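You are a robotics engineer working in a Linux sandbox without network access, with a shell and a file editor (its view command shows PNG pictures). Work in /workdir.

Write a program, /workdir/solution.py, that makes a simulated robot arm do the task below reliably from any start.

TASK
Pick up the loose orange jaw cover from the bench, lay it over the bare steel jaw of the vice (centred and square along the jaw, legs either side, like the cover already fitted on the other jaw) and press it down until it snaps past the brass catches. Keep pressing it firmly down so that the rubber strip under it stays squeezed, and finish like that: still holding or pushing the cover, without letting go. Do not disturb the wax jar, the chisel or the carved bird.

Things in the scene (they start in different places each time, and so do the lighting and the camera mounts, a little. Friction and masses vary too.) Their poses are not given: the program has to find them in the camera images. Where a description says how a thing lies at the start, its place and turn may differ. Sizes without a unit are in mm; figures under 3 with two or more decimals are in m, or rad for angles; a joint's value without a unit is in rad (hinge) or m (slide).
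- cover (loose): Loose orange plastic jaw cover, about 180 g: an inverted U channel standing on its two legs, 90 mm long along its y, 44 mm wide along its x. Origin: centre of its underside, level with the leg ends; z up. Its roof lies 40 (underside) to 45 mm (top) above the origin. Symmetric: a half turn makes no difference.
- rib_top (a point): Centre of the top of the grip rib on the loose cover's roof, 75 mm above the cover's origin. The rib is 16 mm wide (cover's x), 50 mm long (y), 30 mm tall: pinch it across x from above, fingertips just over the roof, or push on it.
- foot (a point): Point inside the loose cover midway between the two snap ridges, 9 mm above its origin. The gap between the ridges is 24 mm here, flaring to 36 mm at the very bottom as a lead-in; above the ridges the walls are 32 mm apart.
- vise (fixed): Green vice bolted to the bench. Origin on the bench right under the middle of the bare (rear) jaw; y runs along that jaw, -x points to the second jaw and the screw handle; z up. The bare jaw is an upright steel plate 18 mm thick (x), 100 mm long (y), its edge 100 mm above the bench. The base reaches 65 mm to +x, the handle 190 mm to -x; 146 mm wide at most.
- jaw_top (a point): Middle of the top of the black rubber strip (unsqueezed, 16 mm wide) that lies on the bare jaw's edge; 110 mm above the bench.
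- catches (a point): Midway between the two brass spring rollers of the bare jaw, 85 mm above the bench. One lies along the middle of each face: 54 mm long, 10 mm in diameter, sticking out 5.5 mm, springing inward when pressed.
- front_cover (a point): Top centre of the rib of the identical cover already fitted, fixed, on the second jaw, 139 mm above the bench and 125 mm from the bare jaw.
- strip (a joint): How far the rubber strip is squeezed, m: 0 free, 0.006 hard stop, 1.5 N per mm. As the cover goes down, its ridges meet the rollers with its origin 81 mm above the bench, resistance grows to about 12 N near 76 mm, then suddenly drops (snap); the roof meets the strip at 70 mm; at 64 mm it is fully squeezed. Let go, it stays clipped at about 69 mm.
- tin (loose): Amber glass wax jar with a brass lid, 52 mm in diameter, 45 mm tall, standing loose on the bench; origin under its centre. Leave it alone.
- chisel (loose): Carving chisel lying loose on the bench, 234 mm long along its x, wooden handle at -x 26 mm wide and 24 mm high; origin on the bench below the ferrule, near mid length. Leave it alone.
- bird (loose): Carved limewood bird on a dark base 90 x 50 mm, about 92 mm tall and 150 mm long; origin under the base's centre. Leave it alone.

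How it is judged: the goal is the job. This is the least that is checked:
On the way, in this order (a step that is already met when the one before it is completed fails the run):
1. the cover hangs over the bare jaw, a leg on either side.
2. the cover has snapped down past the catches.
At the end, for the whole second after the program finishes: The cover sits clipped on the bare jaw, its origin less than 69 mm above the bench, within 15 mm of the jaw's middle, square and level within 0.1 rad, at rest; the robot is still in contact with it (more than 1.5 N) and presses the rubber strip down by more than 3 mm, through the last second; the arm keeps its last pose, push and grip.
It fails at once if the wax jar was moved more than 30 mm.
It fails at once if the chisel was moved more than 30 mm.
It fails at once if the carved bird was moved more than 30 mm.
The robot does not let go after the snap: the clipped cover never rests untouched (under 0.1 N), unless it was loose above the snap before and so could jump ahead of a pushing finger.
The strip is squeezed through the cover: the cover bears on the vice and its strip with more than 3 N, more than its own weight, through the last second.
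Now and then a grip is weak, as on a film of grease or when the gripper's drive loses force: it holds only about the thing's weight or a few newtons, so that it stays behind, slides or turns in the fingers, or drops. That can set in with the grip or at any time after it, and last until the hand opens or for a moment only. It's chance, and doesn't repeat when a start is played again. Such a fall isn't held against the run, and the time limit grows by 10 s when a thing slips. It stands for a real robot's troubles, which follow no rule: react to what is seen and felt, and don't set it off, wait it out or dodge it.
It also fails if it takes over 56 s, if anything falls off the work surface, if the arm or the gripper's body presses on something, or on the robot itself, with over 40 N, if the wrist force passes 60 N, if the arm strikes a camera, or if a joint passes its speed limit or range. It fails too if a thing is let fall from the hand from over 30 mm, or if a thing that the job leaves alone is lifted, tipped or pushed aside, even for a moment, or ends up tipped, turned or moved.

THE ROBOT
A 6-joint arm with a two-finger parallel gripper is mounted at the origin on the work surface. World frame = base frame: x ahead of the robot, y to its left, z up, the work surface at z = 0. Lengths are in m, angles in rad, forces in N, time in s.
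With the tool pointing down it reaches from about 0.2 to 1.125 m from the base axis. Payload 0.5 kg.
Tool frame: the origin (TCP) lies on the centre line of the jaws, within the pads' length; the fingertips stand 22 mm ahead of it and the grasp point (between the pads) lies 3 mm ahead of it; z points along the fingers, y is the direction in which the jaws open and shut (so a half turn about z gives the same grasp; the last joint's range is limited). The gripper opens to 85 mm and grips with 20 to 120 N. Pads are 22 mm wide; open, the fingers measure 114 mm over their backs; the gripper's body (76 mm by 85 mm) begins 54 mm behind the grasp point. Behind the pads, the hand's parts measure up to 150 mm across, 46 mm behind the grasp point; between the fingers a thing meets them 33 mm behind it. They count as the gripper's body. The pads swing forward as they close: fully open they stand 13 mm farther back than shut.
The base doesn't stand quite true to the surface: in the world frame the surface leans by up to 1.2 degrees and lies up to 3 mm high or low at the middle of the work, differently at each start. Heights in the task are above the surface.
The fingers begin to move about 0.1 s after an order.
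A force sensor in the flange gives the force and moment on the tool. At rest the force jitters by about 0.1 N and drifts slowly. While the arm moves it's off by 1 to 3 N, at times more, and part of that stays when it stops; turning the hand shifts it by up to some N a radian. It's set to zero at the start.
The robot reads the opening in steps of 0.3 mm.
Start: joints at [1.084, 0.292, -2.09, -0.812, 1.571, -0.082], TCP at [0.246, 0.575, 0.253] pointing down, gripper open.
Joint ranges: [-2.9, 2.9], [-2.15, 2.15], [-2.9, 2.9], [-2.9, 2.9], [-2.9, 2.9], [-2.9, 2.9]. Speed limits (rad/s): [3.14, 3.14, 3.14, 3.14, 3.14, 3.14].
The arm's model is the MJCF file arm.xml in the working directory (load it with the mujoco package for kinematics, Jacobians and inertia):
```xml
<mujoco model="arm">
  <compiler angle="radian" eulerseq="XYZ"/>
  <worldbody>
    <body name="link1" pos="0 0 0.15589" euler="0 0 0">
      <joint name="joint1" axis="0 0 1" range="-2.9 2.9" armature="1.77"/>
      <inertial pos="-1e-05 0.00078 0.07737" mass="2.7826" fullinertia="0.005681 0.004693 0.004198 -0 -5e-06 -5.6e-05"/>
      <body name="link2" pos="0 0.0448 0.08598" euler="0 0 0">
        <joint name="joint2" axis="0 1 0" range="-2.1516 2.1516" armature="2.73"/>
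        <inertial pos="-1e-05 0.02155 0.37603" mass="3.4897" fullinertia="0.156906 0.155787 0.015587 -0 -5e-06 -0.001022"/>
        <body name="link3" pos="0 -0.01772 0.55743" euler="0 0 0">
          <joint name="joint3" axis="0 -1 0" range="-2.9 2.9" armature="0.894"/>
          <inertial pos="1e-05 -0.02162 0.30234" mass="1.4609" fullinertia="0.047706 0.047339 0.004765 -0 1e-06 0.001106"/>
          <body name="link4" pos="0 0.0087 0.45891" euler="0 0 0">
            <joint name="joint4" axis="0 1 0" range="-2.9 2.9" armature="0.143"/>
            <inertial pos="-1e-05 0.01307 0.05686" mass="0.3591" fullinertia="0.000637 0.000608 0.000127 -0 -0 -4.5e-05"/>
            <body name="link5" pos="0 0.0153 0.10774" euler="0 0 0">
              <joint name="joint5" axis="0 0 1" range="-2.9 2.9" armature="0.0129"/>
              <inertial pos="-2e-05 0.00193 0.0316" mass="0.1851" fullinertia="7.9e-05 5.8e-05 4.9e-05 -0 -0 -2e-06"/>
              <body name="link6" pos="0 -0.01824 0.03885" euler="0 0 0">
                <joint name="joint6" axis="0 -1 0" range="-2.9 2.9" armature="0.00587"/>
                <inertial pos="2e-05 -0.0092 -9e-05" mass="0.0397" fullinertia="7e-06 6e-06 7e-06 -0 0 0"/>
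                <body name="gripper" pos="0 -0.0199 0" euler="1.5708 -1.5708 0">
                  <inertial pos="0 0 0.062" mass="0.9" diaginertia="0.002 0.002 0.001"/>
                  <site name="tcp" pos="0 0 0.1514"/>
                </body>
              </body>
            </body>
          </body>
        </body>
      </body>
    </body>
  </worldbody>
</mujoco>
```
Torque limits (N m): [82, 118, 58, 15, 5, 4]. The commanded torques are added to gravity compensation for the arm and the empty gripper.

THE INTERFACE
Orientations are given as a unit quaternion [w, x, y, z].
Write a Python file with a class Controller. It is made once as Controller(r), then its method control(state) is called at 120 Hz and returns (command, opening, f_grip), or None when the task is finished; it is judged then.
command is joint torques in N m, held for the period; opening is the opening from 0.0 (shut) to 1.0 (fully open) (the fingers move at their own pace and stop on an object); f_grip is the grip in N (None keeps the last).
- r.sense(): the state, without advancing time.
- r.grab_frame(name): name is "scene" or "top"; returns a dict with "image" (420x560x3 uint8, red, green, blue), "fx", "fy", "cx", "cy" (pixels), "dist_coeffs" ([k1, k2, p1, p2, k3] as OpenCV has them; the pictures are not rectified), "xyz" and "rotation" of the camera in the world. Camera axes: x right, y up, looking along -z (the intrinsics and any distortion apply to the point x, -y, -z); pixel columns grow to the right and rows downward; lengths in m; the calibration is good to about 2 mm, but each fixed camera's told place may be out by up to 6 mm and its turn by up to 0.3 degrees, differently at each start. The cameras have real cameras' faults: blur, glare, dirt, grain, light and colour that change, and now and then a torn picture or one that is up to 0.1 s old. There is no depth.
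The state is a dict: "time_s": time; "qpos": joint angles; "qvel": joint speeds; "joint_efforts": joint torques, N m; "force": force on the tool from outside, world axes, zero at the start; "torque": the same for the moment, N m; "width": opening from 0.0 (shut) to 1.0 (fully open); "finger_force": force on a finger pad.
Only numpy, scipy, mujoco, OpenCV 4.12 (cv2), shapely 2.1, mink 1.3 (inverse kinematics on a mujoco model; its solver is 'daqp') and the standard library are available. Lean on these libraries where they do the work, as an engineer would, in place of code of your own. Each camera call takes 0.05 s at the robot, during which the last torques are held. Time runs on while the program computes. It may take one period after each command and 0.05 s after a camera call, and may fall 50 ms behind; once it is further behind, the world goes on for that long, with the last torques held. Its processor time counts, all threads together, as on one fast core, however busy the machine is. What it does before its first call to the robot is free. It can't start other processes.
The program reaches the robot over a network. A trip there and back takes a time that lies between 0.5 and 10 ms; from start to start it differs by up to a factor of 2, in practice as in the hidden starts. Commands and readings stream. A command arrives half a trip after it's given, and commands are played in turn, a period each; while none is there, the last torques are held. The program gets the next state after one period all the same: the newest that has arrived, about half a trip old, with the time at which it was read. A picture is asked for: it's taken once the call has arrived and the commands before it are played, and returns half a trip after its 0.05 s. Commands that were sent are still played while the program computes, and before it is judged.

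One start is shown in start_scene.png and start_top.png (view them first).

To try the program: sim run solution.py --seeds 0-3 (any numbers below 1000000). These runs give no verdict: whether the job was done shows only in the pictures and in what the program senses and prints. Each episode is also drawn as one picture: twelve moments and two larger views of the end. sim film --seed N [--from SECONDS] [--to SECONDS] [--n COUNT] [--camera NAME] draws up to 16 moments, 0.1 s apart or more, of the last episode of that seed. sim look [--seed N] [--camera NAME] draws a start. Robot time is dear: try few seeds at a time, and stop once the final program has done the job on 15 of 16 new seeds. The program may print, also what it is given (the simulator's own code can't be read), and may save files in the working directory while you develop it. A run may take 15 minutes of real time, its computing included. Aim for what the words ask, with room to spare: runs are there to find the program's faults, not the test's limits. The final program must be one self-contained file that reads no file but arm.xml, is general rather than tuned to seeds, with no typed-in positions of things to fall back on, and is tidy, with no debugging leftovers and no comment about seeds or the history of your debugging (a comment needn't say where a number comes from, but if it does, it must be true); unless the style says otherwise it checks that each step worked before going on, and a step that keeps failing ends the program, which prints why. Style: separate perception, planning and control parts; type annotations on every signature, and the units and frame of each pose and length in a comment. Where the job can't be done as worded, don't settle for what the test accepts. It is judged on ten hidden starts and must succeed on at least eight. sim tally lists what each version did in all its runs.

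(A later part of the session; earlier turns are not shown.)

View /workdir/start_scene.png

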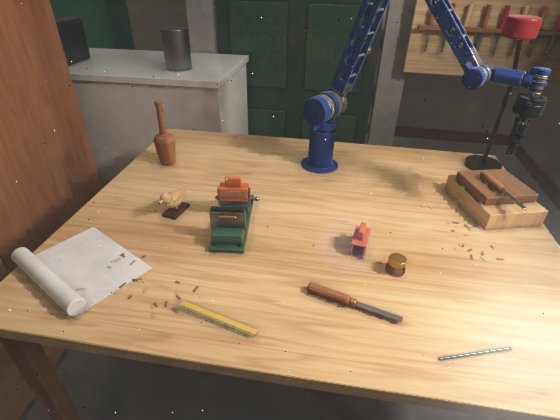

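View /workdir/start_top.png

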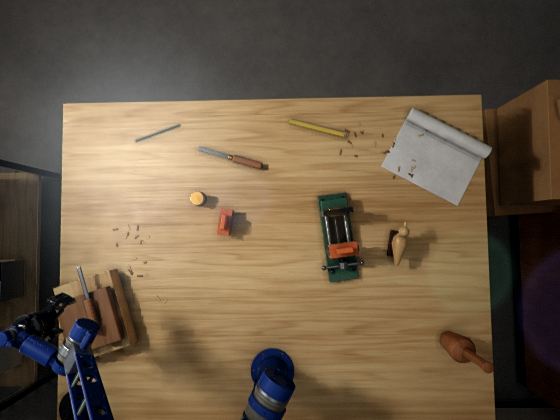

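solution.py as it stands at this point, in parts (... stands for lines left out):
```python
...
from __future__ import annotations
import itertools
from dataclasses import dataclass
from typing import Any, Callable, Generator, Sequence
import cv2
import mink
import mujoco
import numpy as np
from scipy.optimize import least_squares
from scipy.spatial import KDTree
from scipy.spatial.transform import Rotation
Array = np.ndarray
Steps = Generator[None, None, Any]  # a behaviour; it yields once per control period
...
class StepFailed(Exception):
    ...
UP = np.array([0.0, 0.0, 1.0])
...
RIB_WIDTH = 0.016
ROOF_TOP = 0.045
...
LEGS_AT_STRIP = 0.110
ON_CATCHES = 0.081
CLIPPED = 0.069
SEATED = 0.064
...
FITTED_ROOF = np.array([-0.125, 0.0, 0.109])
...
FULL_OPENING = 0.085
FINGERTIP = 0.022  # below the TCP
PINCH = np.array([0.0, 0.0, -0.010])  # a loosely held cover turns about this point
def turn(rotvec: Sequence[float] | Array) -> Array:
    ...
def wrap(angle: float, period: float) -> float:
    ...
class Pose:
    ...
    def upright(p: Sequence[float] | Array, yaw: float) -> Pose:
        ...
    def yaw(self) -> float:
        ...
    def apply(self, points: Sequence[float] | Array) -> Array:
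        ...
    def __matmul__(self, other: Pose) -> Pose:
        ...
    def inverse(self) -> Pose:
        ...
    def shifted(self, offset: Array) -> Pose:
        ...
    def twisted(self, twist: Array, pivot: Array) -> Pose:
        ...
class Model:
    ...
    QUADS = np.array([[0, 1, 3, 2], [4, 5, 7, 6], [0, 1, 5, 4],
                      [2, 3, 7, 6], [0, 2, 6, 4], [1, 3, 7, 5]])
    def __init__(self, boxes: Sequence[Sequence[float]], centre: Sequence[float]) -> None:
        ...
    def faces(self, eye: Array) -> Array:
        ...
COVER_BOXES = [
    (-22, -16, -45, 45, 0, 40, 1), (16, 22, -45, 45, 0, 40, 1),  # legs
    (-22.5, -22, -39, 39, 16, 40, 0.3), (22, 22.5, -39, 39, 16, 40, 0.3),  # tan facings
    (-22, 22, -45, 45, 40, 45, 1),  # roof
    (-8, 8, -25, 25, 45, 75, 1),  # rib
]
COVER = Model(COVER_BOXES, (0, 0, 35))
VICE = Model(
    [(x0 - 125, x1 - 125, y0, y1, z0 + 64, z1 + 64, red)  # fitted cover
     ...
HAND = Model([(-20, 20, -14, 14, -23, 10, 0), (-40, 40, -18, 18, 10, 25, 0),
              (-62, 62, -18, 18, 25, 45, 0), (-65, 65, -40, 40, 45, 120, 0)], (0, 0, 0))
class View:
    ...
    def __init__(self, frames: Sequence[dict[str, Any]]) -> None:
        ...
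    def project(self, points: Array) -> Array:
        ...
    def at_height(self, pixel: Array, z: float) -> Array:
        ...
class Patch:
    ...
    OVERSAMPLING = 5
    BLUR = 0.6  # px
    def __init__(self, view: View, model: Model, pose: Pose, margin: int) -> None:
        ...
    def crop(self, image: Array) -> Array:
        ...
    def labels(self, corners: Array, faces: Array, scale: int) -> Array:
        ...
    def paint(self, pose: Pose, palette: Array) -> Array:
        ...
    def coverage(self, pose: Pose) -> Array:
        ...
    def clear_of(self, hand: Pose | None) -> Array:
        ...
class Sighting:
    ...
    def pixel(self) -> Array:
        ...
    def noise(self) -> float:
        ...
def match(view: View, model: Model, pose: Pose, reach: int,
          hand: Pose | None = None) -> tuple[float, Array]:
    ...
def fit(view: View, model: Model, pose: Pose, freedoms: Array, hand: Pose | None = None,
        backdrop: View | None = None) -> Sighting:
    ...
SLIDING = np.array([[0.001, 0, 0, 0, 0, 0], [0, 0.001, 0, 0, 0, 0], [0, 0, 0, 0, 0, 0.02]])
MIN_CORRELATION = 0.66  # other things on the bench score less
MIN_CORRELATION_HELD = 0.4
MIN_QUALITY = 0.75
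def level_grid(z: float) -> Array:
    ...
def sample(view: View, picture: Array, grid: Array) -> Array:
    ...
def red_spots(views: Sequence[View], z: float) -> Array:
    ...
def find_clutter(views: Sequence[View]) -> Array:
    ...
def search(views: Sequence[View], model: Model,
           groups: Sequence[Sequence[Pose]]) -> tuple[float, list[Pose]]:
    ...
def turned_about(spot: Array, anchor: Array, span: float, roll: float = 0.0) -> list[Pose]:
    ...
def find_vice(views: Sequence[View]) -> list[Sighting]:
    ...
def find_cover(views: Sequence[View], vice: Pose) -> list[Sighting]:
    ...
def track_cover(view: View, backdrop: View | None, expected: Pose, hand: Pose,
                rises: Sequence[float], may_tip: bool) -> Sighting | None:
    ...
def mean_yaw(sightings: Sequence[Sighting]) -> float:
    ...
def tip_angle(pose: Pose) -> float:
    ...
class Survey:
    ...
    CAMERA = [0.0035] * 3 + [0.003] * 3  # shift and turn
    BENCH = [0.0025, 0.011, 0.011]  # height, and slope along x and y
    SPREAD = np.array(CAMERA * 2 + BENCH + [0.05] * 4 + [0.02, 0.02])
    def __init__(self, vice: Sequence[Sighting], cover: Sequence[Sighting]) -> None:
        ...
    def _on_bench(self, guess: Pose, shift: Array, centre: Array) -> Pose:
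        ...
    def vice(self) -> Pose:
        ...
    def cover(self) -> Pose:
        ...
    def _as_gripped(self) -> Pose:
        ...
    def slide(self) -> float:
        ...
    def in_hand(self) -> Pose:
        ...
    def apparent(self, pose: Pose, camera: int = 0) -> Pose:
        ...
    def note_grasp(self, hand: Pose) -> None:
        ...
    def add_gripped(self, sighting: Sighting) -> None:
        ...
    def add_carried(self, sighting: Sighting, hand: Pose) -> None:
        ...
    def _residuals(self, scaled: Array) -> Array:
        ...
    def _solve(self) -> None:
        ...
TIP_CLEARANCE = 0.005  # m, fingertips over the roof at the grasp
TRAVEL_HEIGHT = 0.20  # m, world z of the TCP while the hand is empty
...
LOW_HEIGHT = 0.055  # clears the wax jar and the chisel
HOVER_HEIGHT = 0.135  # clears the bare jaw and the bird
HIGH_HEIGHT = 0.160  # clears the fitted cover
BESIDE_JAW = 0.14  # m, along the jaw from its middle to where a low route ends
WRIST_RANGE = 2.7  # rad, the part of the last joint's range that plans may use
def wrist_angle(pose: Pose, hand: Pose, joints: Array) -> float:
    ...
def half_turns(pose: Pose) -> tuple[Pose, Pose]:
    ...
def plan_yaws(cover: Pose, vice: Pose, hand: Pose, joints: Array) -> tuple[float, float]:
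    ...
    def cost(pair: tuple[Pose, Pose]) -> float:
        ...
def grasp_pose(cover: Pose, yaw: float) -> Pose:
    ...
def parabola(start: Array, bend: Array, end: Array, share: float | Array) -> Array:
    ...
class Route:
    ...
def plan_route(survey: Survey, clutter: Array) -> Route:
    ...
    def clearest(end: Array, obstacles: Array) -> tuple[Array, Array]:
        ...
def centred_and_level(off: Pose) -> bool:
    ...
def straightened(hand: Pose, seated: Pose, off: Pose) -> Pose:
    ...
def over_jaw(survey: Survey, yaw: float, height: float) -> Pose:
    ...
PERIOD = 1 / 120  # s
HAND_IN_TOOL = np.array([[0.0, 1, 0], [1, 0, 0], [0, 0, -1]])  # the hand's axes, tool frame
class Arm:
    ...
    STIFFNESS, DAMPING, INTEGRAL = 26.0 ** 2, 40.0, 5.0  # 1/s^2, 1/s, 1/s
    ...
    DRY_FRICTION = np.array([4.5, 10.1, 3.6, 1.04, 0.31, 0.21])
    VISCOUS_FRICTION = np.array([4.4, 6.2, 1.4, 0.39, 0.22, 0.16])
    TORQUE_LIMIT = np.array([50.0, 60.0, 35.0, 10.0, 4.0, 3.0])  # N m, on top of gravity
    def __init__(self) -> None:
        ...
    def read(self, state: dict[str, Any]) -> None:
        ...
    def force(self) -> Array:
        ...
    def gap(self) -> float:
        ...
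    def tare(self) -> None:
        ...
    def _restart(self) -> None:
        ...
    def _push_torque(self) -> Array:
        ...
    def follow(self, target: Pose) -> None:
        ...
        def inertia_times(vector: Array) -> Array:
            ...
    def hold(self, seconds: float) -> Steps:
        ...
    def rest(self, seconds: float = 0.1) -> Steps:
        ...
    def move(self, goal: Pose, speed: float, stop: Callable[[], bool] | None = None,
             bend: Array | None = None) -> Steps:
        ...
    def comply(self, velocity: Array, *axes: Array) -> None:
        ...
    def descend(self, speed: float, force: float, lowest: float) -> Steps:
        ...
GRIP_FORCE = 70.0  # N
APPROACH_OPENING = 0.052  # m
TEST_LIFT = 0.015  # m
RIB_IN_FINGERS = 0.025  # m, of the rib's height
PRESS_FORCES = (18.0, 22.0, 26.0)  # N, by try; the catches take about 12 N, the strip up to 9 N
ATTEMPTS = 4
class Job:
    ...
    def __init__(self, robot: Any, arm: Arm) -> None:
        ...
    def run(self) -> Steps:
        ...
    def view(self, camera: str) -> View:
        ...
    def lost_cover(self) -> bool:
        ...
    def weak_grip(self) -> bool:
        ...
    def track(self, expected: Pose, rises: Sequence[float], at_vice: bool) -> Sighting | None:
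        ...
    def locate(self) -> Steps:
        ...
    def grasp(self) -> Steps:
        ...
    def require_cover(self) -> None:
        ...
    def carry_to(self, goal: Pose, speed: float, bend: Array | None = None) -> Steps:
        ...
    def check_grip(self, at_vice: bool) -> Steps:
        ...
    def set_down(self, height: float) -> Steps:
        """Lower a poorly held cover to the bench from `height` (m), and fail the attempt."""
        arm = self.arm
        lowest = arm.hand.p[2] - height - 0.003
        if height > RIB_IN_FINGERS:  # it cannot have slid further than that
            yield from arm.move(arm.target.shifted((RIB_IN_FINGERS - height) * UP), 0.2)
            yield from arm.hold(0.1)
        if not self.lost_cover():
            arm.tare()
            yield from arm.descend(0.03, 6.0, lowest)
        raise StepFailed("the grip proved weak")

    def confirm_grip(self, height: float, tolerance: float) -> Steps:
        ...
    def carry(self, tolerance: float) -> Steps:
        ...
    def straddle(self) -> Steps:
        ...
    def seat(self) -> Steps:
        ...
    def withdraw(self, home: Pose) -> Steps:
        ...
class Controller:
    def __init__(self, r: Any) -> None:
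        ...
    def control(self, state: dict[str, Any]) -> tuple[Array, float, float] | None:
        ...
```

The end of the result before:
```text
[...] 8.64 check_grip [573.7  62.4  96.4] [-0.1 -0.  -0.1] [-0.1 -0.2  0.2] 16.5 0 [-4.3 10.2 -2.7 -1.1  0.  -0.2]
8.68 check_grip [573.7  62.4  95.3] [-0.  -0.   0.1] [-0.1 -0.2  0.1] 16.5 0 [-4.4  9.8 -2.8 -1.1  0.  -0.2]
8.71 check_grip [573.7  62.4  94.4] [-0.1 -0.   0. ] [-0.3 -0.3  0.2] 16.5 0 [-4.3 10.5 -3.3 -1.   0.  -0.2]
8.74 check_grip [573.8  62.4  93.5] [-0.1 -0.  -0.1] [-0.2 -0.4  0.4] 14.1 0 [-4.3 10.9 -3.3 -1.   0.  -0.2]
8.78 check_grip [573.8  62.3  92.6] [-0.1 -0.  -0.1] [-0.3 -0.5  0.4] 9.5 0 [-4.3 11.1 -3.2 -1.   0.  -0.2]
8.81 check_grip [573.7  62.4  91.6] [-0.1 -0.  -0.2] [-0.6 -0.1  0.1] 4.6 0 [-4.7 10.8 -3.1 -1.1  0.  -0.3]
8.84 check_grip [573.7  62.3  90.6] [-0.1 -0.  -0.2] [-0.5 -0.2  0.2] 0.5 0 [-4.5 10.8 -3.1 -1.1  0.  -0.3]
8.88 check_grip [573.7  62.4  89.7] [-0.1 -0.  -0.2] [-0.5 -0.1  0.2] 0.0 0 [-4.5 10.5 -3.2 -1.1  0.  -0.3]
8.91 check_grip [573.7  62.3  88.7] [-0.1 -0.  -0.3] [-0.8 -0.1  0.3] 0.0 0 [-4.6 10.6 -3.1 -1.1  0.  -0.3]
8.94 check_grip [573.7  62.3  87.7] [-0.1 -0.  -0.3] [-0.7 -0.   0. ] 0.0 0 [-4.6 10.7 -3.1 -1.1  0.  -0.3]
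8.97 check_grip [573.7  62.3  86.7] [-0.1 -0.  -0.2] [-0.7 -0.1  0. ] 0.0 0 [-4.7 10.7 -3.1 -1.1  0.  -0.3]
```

```bash
cd /workdir; sed -i 's/(RIB_IN_FINGERS - height) \* UP), 0.2)/(RIB_IN_FINGERS - height) * UP), 0.2, self.lost_cover)/' solution.py; awk 'length>105{print FILENAME": "FNR": "length}' solution.py; sed -n '270,900p' solution.py
```

```text
solution.py: 174: 109
solution.py: 362: 108
solution.py: 397: 109
solution.py: 417: 112
solution.py: 999: 107
    Returns the best correlation and the pixel at which it puts the model's centre."""
    pixel = view.project(pose.apply(model.centre))[0]
    if min(*pixel, *(view.redness.shape[::-1] - pixel)) < 15:  # too near the picture's edge
        return 0.0, pixel
    patch = Patch(view, model, pose, margin=5)
    palette = np.append(0, model.redness[patch.faces[:, 0] // 8]).astype(np.float32)
    pattern = palette[patch.labels(pose.apply(model.corners), patch.faces, 2)]
    pattern = cv2.resize(pattern, (patch.width, patch.height), interpolation=cv2.INTER_AREA)
    window = cv2.getRectSubPix(view.redness, (patch.width + 2 * reach, patch.height + 2 * reach),
                               tuple((patch.low + patch.high - 1) / 2))
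    mask = None if hand is None else patch.clear_of(hand).astype(np.uint8)
    scores = cv2.matchTemplate(window, cv2.GaussianBlur(pattern, (0, 0), 1), cv2.TM_CCOEFF_NORMED,
                               mask=mask)
    _, best, _, at = cv2.minMaxLoc(np.nan_to_num(scores, nan=0, posinf=0, neginf=0))
    return best, pixel + np.array(at) - reach


def fit(view: View, model: Model, pose: Pose, freedoms: Array, hand: Pose | None = None,
        backdrop: View | None = None) -> Sighting:
    """Refine a pose until the drawn model looks like the picture (robust Gauss-Newton).

    The faces' colours and the background are estimated along with the pose. `freedoms` are
    the twists (m and rad, world axes) along which it may move, each about a third of a pixel.
    `backdrop` is an earlier view that shows what lies behind the model."""
    patch = Patch(view, model, pose, margin=8)
    image, clear = patch.crop(view.image), patch.clear_of(hand)
    behind = np.ones_like(image) if backdrop is None else patch.crop(backdrop.image) + 10
    weights = np.ones(image.shape[:2])
    quality = 0.0
    for _ in range(16):
        shares = patch.coverage(pose)
        outside = shares[..., 0] > 0.97
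        used = clear & (cv2.dilate((~outside).astype(np.uint8), np.ones((3, 3))) > 0)
        if used.sum() < 50:
            return Sighting(view, model, pose, 0.0)
        sums = np.dstack([image, behind]) * (outside & clear)[..., None]
        sums = cv2.GaussianBlur(sums, (0, 0), 1.8) + 0.01 * cv2.GaussianBlur(sums, (0, 0), 8)
        background = (behind * sums[..., :3] / (sums[..., 3:] + 1e-9))[used]

        faces, weight = shares[used][:, 1:], weights[used][:, None]
        own = image[used] - shares[used][:, :1] * background
        mean = (own * weight).sum(0) / (faces * weight).sum()
        colours = mean + np.linalg.solve(faces.T @ (faces * weight) + 0.05 * np.eye(faces.shape[1]),
                                         (faces * weight).T @ (own - faces.sum(1)[:, None] * mean))
        colours = np.clip(colours, 0, 255)
        error = own - faces @ colours
        # Whitening plays down brightness, in which shadows and wood grain mostly show.
        spread = (error * weight).T @ error / weight.sum() + 4 * np.eye(3)
        whiten = np.linalg.inv(np.linalg.cholesky(spread)).T
        error = error @ whiten
        misfit = (error ** 2).sum(1)
        weights[used] = 1 / (1 + misfit / 6)
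        contrast = (((image[used] - background) @ whiten) ** 2).sum(1)
        quality = 1 - float(weights[used] @ misfit / (weights[used] @ contrast + 1e-9))

        palette = np.vstack([[0, 0, 0, 1], np.pad(colours, ((0, 0), (0, 1)))])
        slopes = []
        for twist in freedoms:
            change = (patch.paint(pose.twisted(twist, model.centre), palette)
                      - patch.paint(pose.twisted(-twist, model.centre), palette))[used] / 2
            slopes.append(((change[:, :3] + change[:, 3:] * background) @ whiten).ravel())
        weighted = np.array(slopes) * np.repeat(weights[used], 3)
        step = np.linalg.solve(weighted @ np.transpose(slopes) + 1e-3 * np.eye(len(slopes)),
                               weighted @ error.ravel())
        step = np.clip(1.6 * step, -3, 3)  # free colours make the plain step fall short
        pose = pose.twisted(step @ freedoms, model.centre)
        if np.abs(step).max() < 0.06:
            break
    return Sighting(view, model, pose, max(quality, 0.0))


SLIDING = np.array([[0.001, 0, 0, 0, 0, 0], [0, 0.001, 0, 0, 0, 0], [0, 0, 0, 0, 0, 0.02]])
MIN_CORRELATION = 0.66  # other things on the bench score less
MIN_CORRELATION_HELD = 0.4
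MIN_QUALITY = 0.75


def level_grid(z: float) -> Array:
    """A grid of points (m) at height z over the space in front of the arm."""
    x, y = np.meshgrid(np.arange(0.15, 1.0, 0.008), np.arange(-0.65, 0.65, 0.008))
    return np.dstack([x, y, np.full_like(x, z)])


def sample(view: View, picture: Array, grid: Array) -> Array:
    """The values of one of a view's pictures at a grid of points (m); NaN out of sight."""
    pixels = view.project(grid).reshape(*grid.shape[:2], 2).astype(np.float32)
    return cv2.remap(picture, pixels, None, cv2.INTER_LINEAR, borderValue=np.nan)


def red_spots(views: Sequence[View], z: float) -> Array:
    """Points (m) at height z at which the views show something red, reddest first."""
    grid = level_grid(z)
    total = np.nan_to_num(sum(sample(view, cv2.GaussianBlur(np.clip(view.redness, 0, 0.6), (0, 0), 6), grid)
                              for view in views))
    peaks = (total == cv2.dilate(total, np.ones((9, 9)))) & (total > 0)
    return grid[peaks][np.argsort(-total[peaks])]


def find_clutter(views: Sequence[View]) -> Array:
    """Points (x, y; m) of the bench at which both views show something other than wood."""
    occupied = False
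    for z in (0.012, 0.032):
        grid = level_grid(z)
        occupied |= np.all([sample(view, view.oddness, grid) > 0.13 for view in views], axis=0)
    return grid[cv2.morphologyEx(occupied.astype(np.uint8), cv2.MORPH_OPEN, np.ones((2, 2))) > 0][:, :2]


def search(views: Sequence[View], model: Model,
           groups: Sequence[Sequence[Pose]]) -> tuple[float, list[Pose]]:
    """The best mean correlation among the guesses, and that guess as each view places it.

    The groups of guesses are tried in turn until one holds a clear match."""
    best, placed = 0.0, []
    for guesses in groups:
        for guess in guesses:
            matches = [match(view, model, guess, reach=7) for view in views]
            score = float(np.mean([correlation for correlation, _ in matches]))
            if score > best:
                centre = guess.apply(model.centre)
                best, placed = score, [guess.shifted(view.at_height(pixel, centre[2]) - centre)
                                       for view, (_, pixel) in zip(views, matches)]
        if best > 0.8:
            break
    return best, placed


def turned_about(spot: Array, anchor: Array, span: float, roll: float = 0.0) -> list[Pose]:
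    """Poses over `span` (rad) of yaw, rolled by `roll` (rad), with `anchor` (m, own frame) at `spot` (m)."""
    turns = [turn(yaw * UP) @ turn([0, roll, 0]) for yaw in np.arange(0, span, np.pi / 18)]
    return [Pose(spot - R @ anchor, R) for R in turns]


def find_vice(views: Sequence[View]) -> list[Sighting]:
    spots = red_spots(views, FITTED_ROOF[2])[:4]
    score, placed = search(views, VICE, [turned_about(spot, FITTED_ROOF, 2 * np.pi) for spot in spots])
    if score < MIN_CORRELATION:
        raise StepFailed("the vice is not to be seen")
    return [fit(view, VICE, pose, SLIDING) for view, pose in zip(views, placed)]


def find_cover(views: Sequence[View], vice: Pose) -> list[Sighting]:
    """The loose cover, standing on the bench or hanging over the bare jaw."""
    fitted = vice.apply(FITTED_ROOF)
    spots = [spot for spot in red_spots(views, COVER.centre[2])
             if np.linalg.norm((spot - fitted)[:2]) > 0.06][:6]
    on_jaw = [Pose(vice.apply([0, along, height]), vice.R)
              for along in (0, -0.025, 0.025) for height in (ON_CATCHES, CLIPPED)]
    score, placed = search(views, COVER, [on_jaw] + [turned_about(spot, COVER.centre, np.pi) for spot in spots])
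    if score < 0.8:
        lying = [turned_about(spot, COVER.centre, 2 * np.pi, roll)
                 for spot in spots[:1] for roll in (np.pi / 2, 2.0)]  # flat, or tipped onto its rib
        if search(views, COVER, lying)[0] > max(score + 0.08, MIN_CORRELATION):
            raise StepFailed("the cover lies on its side, and this program cannot right it")
    if score < MIN_CORRELATION:
        raise StepFailed("the cover is not to be seen on the bench or on the jaw")
    return [fit(view, COVER, pose, SLIDING) for view, pose in zip(views, placed)]


def track_cover(view: View, backdrop: View | None, expected: Pose, hand: Pose,
                rises: Sequence[float], may_tip: bool) -> Sighting | None:
    """Fit the cover under the hand; None if it does not show clearly.

    It is looked for at `expected`, and at the heights `rises` (m) above that."""
    centre = expected.apply(COVER.centre)
    sight = centre - view.pose.p
    right = np.cross(sight, UP) / np.linalg.norm(sight[:2])
    freedoms = [np.append(0.001 * right, np.zeros(3)), np.append(0.001 * UP, np.zeros(3))]
    if may_tip:
        freedoms.append(np.append(np.zeros(3), 0.02 * expected.R[:, 0]))
    best, best_score = None, MIN_CORRELATION_HELD
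    for rise in (0.0, *rises):
        sighting = fit(view, COVER, expected.shifted(rise * UP), np.array(freedoms), hand, backdrop)
        score = match(view, COVER, sighting.pose, reach=1, hand=hand)[0] - (0.03 if rise else 0.0)
        if score > best_score and sighting.quality > MIN_QUALITY:
            best, best_score = sighting, score
    return best


def mean_yaw(sightings: Sequence[Sighting]) -> float:
    """Yaw (rad) of a thing; steeper and cleaner views count for more."""
    first = sightings[0].pose.yaw
    return first + float(np.average(
        [wrap(s.pose.yaw - first, np.pi) for s in sightings],
        weights=[(s.view.pose.R[2, 2] / s.noise) ** 2 for s in sightings]))


def tip_angle(pose: Pose) -> float:
    """Turn (rad) of a nearly upright frame about its own x axis."""
    return float(np.arcsin(pose.R[2, 1]))


class Survey:
    """Least-squares estimate of the vice, the cover and the grip from all the sightings.

    The cameras' errors and the bench's height and lean are estimated too. Sightings of the
    cover between the fingers tie the cameras to the arm."""

    # Spread of each unknown before any sighting (m, rad).
    CAMERA = [0.0035] * 3 + [0.003] * 3  # shift and turn
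    BENCH = [0.0025, 0.011, 0.011]  # height, and slope along x and y
    SPREAD = np.array(CAMERA * 2 + BENCH + [0.05] * 4 + [0.02, 0.02])

    def __init__(self, vice: Sequence[Sighting], cover: Sequence[Sighting]) -> None:
        """Both lists hold the scene camera's sighting, then the top camera's."""
        self._vice_guess = Pose.upright(vice[1].pose.p, mean_yaw(vice))
        self._cover_guess = Pose.upright(cover[1].pose.p, mean_yaw(cover))
        self.on_jaw = bool(self._cover_guess.p[2] > SEATED / 2)
        self._grasp: Pose | None = None  # the hand when it closed
        self._tip = 0.0  # rad, how far the cover has turned in the fingers
        self._terms: list[tuple[int, Sighting, Callable[[], Pose]]] = []
        for camera in (0, 1):
            self._terms += [(camera, vice[camera], self.vice), (camera, cover[camera], self.cover)]
        self._fixed_terms = len(self._terms)
        self._x = np.zeros(len(self.SPREAD))
        self._solve()

    def _on_bench(self, guess: Pose, shift: Array, centre: Array) -> Pose:
        middle = (self._vice_guess.p + self._cover_guess.p) / 2
        rise = self._x[12] + self._x[13:15] @ (guess.apply(centre) - middle)[:2]
        return guess.shifted(np.append(shift, rise))

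    def vice(self) -> Pose:
        return self._on_bench(self._vice_guess, self._x[15:17], VICE.centre)

    def cover(self) -> Pose:
        """The cover before it was gripped."""
        free_height = self._x[19] if self.on_jaw else 0.0
        return self._on_bench(self._cover_guess, self._x[17:19], COVER.centre).shifted(free_height * UP)

    def _as_gripped(self) -> Pose:
        """The cover in the hand frame just after the fingers centred and squared it."""
        return Pose(self._grasp.inverse().apply(self.cover().p) * [0, 1, 1], np.eye(3))

    @property
    def slide(self) -> float:
        """How far (m) the cover has slid out of the fingers since it was gripped."""
        return float(self._x[20])

    def in_hand(self) -> Pose:
        """The cover in the hand frame, as last seen."""
        gripped = self._as_gripped()
        return gripped.twisted(np.array([0, 0, -self.slide, self._tip, 0, 0]), PINCH - gripped.p)

    def apparent(self, pose: Pose, camera: int = 0) -> Pose:
        """Where a thing at `pose` seems to be, going by a camera's told calibration."""
        told = self._terms[2 * camera][1].view.pose
        true = told.twisted(self._x[6 * camera:6 * camera + 6], np.zeros(3))
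        return told @ true.inverse() @ pose

    def note_grasp(self, hand: Pose) -> None:
        self._grasp = hand

    def add_gripped(self, sighting: Sighting) -> None:
        """Add the scene camera's sighting of the cover, gripped but not yet lifted."""
        self._terms.append((0, sighting, lambda: self._grasp @ self._as_gripped()))
        self._fixed_terms += 1
        self._solve()

    def add_carried(self, sighting: Sighting, hand: Pose) -> None:
        """Add the scene camera's sighting of the carried cover, in place of an earlier one."""
        tip = tip_angle(hand.inverse() @ sighting.pose)
        self._tip = tip if abs(tip) > 0.06 else 0.0  # less is within the fit's error
        self._terms[self._fixed_terms:] = [(0, sighting, lambda: hand @ self.in_hand())]
        self._solve()

    def _residuals(self, scaled: Array) -> Array:
        self._x = scaled * self.SPREAD
        misses = [(s.view.project(self.apparent(pose(), camera).apply(s.model.centre))[0] - s.pixel)
                  / s.noise for camera, s, pose in self._terms]
        return np.concatenate([scaled, *misses])

    def _solve(self) -> None:
        lowest = np.append(np.full(len(self.SPREAD) - 1, -np.inf), -0.05)  # it cannot slide upward
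        result = least_squares(self._residuals, self._x / self.SPREAD, bounds=(lowest, np.inf),
                               method="dogbox", ftol=1e-3)
        self._x = result.x * self.SPREAD


# ======================================================================================
# Planning
# ======================================================================================

TIP_CLEARANCE = 0.005  # m, fingertips over the roof at the grasp
TRAVEL_HEIGHT = 0.20  # m, world z of the TCP while the hand is empty
# Heights above the bench, m, of the carried cover's origin.
LOW_HEIGHT = 0.055  # clears the wax jar and the chisel
HOVER_HEIGHT = 0.135  # clears the bare jaw and the bird
HIGH_HEIGHT = 0.160  # clears the fitted cover
< truncated lines 294-326 >
... share ** 2 * end


@dataclass(frozen=True)
class Route:
    """The carried cover's level path over the bench."""

    bend: Array  # x, y (m) towards which the path is drawn
    end: Array  # x, y (m): beside the jaw for a low route, else over it
    height: float  # m, of the cover's origin above the bench


def plan_route(survey: Survey, clutter: Array) -> Route:
    """A route that keeps away from what a dropped cover could hit, the vice's body included.

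    Where there is room it stays low, since a cover that falls far bounces and rolls."""
    vice, start = survey.vice(), survey.cover().p[:2]
    jaw, fitted = vice.p[:2], vice.apply(FITTED_ROOF)[:2]
    others = clutter[np.linalg.norm(clutter - start, axis=1) > 0.065]

    def clearest(end: Array, obstacles: Array) -> tuple[Array, Array]:
        """The best bend for a path to `end`, and points along that path (m)."""
        tree = KDTree(np.vstack([obstacles, fitted]))
        bends = (start + end) / 2 + list(itertools.product(np.linspace(-0.16, 0.16, 9), repeat=2))
        paths = parabola(start, bends[:, None], end, np.linspace(0, 1, 25)[:, None])
        nearness = np.clip(1 - tree.query(paths[:, 1:])[0] / 0.13, 0, 1)
        costs = (np.linalg.norm(np.diff(paths, axis=1), axis=2) * (1 + 30 * nearness ** 2)).sum(1)
        return bends[costs.argmin()], paths[costs.argmin()]

    side = np.copysign(BESIDE_JAW, vice.inverse().apply(survey.cover().p)[1])
    for across in (0.0, -0.04, 0.04):
        beside = vice.apply([across, side, 0])[:2]
        bend, path = clearest(beside, others)
        sideways = (path - jaw) @ vice.R[:2, 1] * np.sign(side)
        under_way = path[np.linalg.norm(path - start, axis=1) > 0.06]
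        room = KDTree(others).query(np.vstack([under_way, beside]))[0].min()
        if sideways.min() > 0.115 and room > 0.06:
            return Route(bend, beside, LOW_HEIGHT)
    bend, path = clearest(jaw, others[np.linalg.norm(others - jaw, axis=1) > 0.075])
    over_fitted = np.linalg.norm(path - fitted, axis=1).min() < 0.10
    return Route(bend, jaw, HIGH_HEIGHT if over_fitted else HOVER_HEIGHT)


def centred_and_level(off: Pose) -> bool:
    """Whether a cover at `off` (relative to a well seated one) is true to the jaw."""
    return abs(off.p[1]) < 0.005 and abs(tip_angle(off)) < 0.065


def straightened(hand: Pose, seated: Pose, off: Pose) -> Pose:
    """The hand pose that centres and levels a cover at `off` (in the frame `seated`), with the
    strip just unloaded."""
    height = max(float(off.p[2]), CLIPPED - SEATED)
    now = Pose(off.p * [0, 1, 1], turn([tip_angle(off), 0, 0]))
    return seated.shifted(height * UP) @ (seated @ now).inverse() @ hand


def over_jaw(survey: Survey, yaw: float, height: float) -> Pose:
    """The hand pose that holds the cover level and centred, its origin `height` (m) above the bench."""
    return Pose.upright(survey.vice().p + height * UP, yaw) @ survey.in_hand().inverse()


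# ======================================================================================
# Control
# ======================================================================================

PERIOD = 1 / 120  # s
HAND_IN_TOOL = np.array([[0.0, 1, 0], [1, 0, 0], [0, 0, -1]])  # the hand's axes, tool frame


class Arm:
    """Joint servo that follows a hand pose, and the moves built on it."""

    STIFFNESS, DAMPING, INTEGRAL = 26.0 ** 2, 40.0, 5.0  # 1/s^2, 1/s, 1/s
    # Joint friction as measured in free motion: N m, and N m s/rad.
    DRY_FRICTION = np.array([4.5, 10.1, 3.6, 1.04, 0.31, 0.21])
    VISCOUS_FRICTION = np.array([4.4, 6.2, 1.4, 0.39, 0.22, 0.16])
    TORQUE_LIMIT = np.array([50.0, 60.0, 35.0, 10.0, 4.0, 3.0])  # N m, on top of gravity

    def __init__(self) -> None:
        self._model = mujoco.MjModel.from_xml_path("arm.xml")
        self._data = mujoco.MjData(self._model)
        self._reference = mink.Configuration(self._model)
        self._task = mink.FrameTask("tcp", "site", position_cost=1.0, orientation_cost=0.3)
        self._limits = [mink.ConfigurationLimit(self._model),
                        mink.VelocityLimit(self._model, {f"joint{i}": 2.4 for i in range(1, 7)})]
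        self._speed = np.zeros(6)  # rad/s, of the reference
        self._acceleration = np.zeros(6)  # rad/s^2, of the reference
        self._integral = np.zeros(6)  # N m
        self._raw_force = np.zeros(3)  # N, smoothed
        self._tare = np.zeros(3)  # N
        self.state: dict[str, Any] = {}
        self.hand = Pose(np.zeros(3), np.eye(3))  # measured
        self.target = self.hand  # commanded
        self.torque = np.zeros(6)  # N m
        self.opening = FULL_OPENING  # m
        self.push = 0.0  # N, downward force fed forward

    def read(self, state: dict[str, Any]) -> None:
        first, self.state = not self.state, state
        self._data.qpos[:] = state["qpos"]
        mujoco.mj_forward(self._model, self._data)
        tcp = self._data.site("tcp")
        self.hand = Pose(tcp.xpos.copy(), tcp.xmat.reshape(3, 3) @ HAND_IN_TOOL)
        self._raw_force += 0.3 * (np.asarray(state["force"]) - self._raw_force)
        if first:
            self._restart()

    @property
    def force(self) -> Array:
        """Force on the tool (N, world axes) since the last tare."""
        return self._raw_force - self._tare

    @property
    def gap(self) -> float:
        """Distance between the pads, m."""
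        return self.state["width"] * FULL_OPENING

    def tare(self) -> None:
        self._tare = self._raw_force.copy()

    def _restart(self) -> None:
        """Put the reference at rest where the arm is."""
        self._reference.update(np.array(self.state["qpos"]))
        self.target = self.hand
        self._speed[:] = self._acceleration[:] = self._integral[:] = 0

    def _push_torque(self) -> Array:
        jacobian = np.zeros((3, 6))
        mujoco.mj_jacSite(self._model, self._data, jacobian, None, self._model.site("tcp").id)
        return -self.push * jacobian[2]

    def follow(self, target: Pose) -> None:
        """Set this period's torque so that the hand follows `target`."""
        self.target = target
        error = self._reference.q - self.state["qpos"]
        self._task.set_target(mink.SE3.from_rotation_and_translation(
            mink.SO3.from_matrix(target.R @ HAND_IN_TOOL.T), target.p))
        speed = mink.solve_ik(self._reference, [self._task], PERIOD, "daqp", 1e-8, limits=self._limits)
        self._reference.integrate_inplace(speed, PERIOD)
        self._acceleration += 0.5 * (np.clip((speed - self._speed) / PERIOD, -8, 8) - self._acceleration)
        self._speed = speed

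        def inertia_times(vector: Array) -> Array:
            product = np.zeros(6)
            mujoco.mj_mulM(self._model, self._data, product, vector)
            return product

        spring = inertia_times(self.STIFFNESS * error)
        self._integral = np.clip(self._integral + self.INTEGRAL * PERIOD * spring,
                                 -self.DRY_FRICTION, self.DRY_FRICTION)
        friction = (0.8 * self.DRY_FRICTION * np.tanh((speed + 8 * error) / 0.008)
                    + self.VISCOUS_FRICTION * speed)
        torque = (inertia_times(self._acceleration + self.DAMPING * (speed - self.state["qvel"]))
                  + spring + self._integral + friction + self._push_torque())
        self.torque = np.clip(torque, -self.TORQUE_LIMIT, self.TORQUE_LIMIT)

    def hold(self, seconds: float) -> Steps:
        for _ in range(round(seconds / PERIOD)):
            self.follow(self.target)
            yield

    def rest(self, seconds: float = 0.1) -> Steps:
        """Command only the push, so that joint friction holds the arm while no commands come."""
        for _ in range(round(seconds / PERIOD)):
            self.torque = self._push_torque()
            yield
        self._restart()

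    def move(self, goal: Pose, speed: float, stop: Callable[[], bool] | None = None,
             bend: Array | None = None) -> Steps:
        """Move to `goal` at a mean `speed` (m/s); return False if `stop` cut it short.

        The path is straight, or a parabola drawn towards the point `bend` (m). The turn about
        the vertical goes the way that keeps the last joint within its range."""
        start, joints = self.target, self._reference.q
        bend = (start.p + goal.p) / 2 if bend is None else bend
        spin = wrap(goal.yaw - start.yaw, 2 * np.pi)
        swing = np.arctan2(goal.p[1], goal.p[0]) - np.arctan2(start.p[1], start.p[0])
        spin += 2 * np.pi * round((joints[5] + swing - spin) / (2 * np.pi))
        tilt = Rotation.from_matrix((turn(spin * UP) @ start.R).T @ goal.R).as_rotvec()
        path = parabola(start.p, bend, goal.p, np.linspace(0, 1, 9)[:, None])
        distance = float(np.linalg.norm(np.diff(path, axis=0), axis=1).sum())
        duration = max(distance / speed, abs(spin - swing) / 1.1, float(np.linalg.norm(tilt)) / 0.7,
                       2.2 * np.sqrt(distance), 0.2)
        time, pace, stopping = 0.0, 1.0, False
        while time < 1 and pace > 0:
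            stopping = stopping or (stop is not None and stop())
            pace -= stopping * PERIOD / min(speed, 0.25)  # slow moves can brake harder
            time = min(time + max(pace, 0) * PERIOD / duration, 1)
            share = time ** 3 * (10 - 15 * time + 6 * time ** 2)
            self.follow(Pose(parabola(start.p, bend, goal.p, share),
                             turn(share * spin * UP) @ start.R @ turn(share * tilt)))
            yield
        return not stopping

    def comply(self, velocity: Array, *axes: Array) -> None:
        """Follow `velocity` (m/s) for a period, giving way to force along the unit vectors `axes`."""
        for axis in axes:
            load = float(self.force @ axis)
            velocity = velocity + axis * np.clip(0.002 * (load - np.clip(load, -2, 2)), -0.015, 0.015)
        self.follow(self.target.shifted(velocity * PERIOD))

    def descend(self, speed: float, force: float, lowest: float) -> Steps:
        """Go down at up to `speed` (m/s), giving way across the jaws, until the tool meets `force` (N).

        Returns False if the TCP gets down to world z `lowest` (m) first."""
        loaded, descent = 0.0, 0.0  # s, m/s
        while self.hand.p[2] > lowest and self.target.p[2] > lowest - 0.01:
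            shortfall = force - self.force[2]
            loaded = loaded + PERIOD if shortfall < 0 else 0.0
            if loaded > 0.1 or shortfall < -3:
                return True
            descent += 0.2 * (speed * np.clip(shortfall / force + 0.15, 0, 1) - descent)
            self.push = float(np.clip(self.push + 0.1 * (self.force[2] - self.push), 0, force))
            self.comply(-descent * UP, self.target.R[:, 0])
            yield
        return False


# ======================================================================================
# Task
# ======================================================================================

GRIP_FORCE = 70.0  # N
APPROACH_OPENING = 0.052  # m
TEST_LIFT = 0.015  # m
RIB_IN_FINGERS = 0.025  # m, of the rib's height
PRESS_FORCES = (18.0, 22.0, 26.0)  # N, by try; the catches take about 12 N, the strip up to 9 N
ATTEMPTS = 4


class Job:
    """The sequence of steps, each checked before the next."""

    def __init__(self, robot: Any, arm: Arm) -> None:
        self.robot, self.arm = robot, arm
        self.vice_sightings: list[Sighting] | None = None
        self.backdrop: View | None = None  # the scene camera's view before the hand came in
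        self.survey: Survey | None = None
        self.place_yaw = 0.0  # rad, of the hand on the jaw
        self.route: Route | None = None

    def run(self) -> Steps:
        home = self.arm.hand
        for attempt in range(1, ATTEMPTS + 1):
            try:
                yield from self.locate()
                yield from self.grasp()
                if not self.survey.on_jaw:
                    yield from self.carry(tolerance=0.005 if attempt < 3 else 0.012)
                    yield from self.straddle()
                yield from self.seat()
                return
            except StepFailed as failure:
                print(f"Attempt {attempt} failed: {failure}.")
                yield from self.withdraw(home)
        print("Giving up: no attempt worked.")

    def view(self, camera: str) -> View:
        return View([self.robot.grab_frame(camera) for _ in range(3)])

    def lost_cover(self) -> bool:
        return self.arm.gap < RIB_WIDTH - 0.004

    def weak_grip(self) -> bool:
        return self.arm.state["finger_force"] < GRIP_FORCE / 2 or self.lost_cover()

    def track(self, expected: Pose, rises: Sequence[float], at_vice: bool) -> Sighting | None:
        """Sight the cover near `expected` with the scene camera; the arm must be resting."""
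        return track_cover(self.view("scene"), self.backdrop if at_vice else None,
                           self.survey.apparent(expected), self.survey.apparent(self.arm.hand),
                           rises, may_tip=at_vice)

    def locate(self) -> Steps:
        yield from self.arm.rest()
        views = [self.view("scene"), self.view("top")]
        if self.vice_sightings is None:
            self.vice_sightings, self.backdrop = find_vice(views), views[0]
        cover = find_cover(views, self.vice_sightings[1].pose)
        self.survey = Survey(self.vice_sightings, cover)
        self.route = plan_route(self.survey, find_clutter(views))
        yield from self.arm.rest(0.05)

    def grasp(self) -> Steps:
        arm, survey = self.arm, self.survey
        yaw, self.place_yaw = plan_yaws(survey.cover(), survey.vice(), arm.hand, arm.state["qpos"])
        grasp = grasp_pose(survey.cover(), yaw)
        arm.opening = APPROACH_OPENING
        yield from arm.move(Pose(np.append(grasp.p[:2], TRAVEL_HEIGHT), grasp.R), 0.3)
        arm.tare()
        if not (yield from arm.move(grasp.shifted(0.04 * UP), 0.12, stop=lambda: arm.force[2] > 10)):
            raise StepFailed("the hand met something above the cover")
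        yield from arm.hold(0.2)
        arm.tare()
        if not (yield from arm.move(grasp, 0.04, stop=lambda: arm.force[2] > 6)):
            if arm.hand.p[2] > grasp.p[2] + 0.010:
                raise StepFailed("the fingers met something on the way down to the rib")
            yield from arm.move(arm.hand.shifted(TIP_CLEARANCE * UP), 0.04)
        yield from arm.hold(0.15)
        arm.opening = 0.0
        for _ in range(round(0.8 / PERIOD)):
            arm.comply(np.zeros(3), UP, grasp.R[:, 0])
            yield
        if abs(arm.gap - RIB_WIDTH) > 0.004:
            raise StepFailed(f"the fingers closed to {arm.gap * 1000:.0f} mm, not on the rib")
        yield from arm.rest()
        survey.note_grasp(arm.hand)
        seen = self.track(arm.hand @ survey.in_hand(), (), at_vice=False)
        if seen is not None:
            survey.add_gripped(seen)
        yield from arm.rest(0.05)
```

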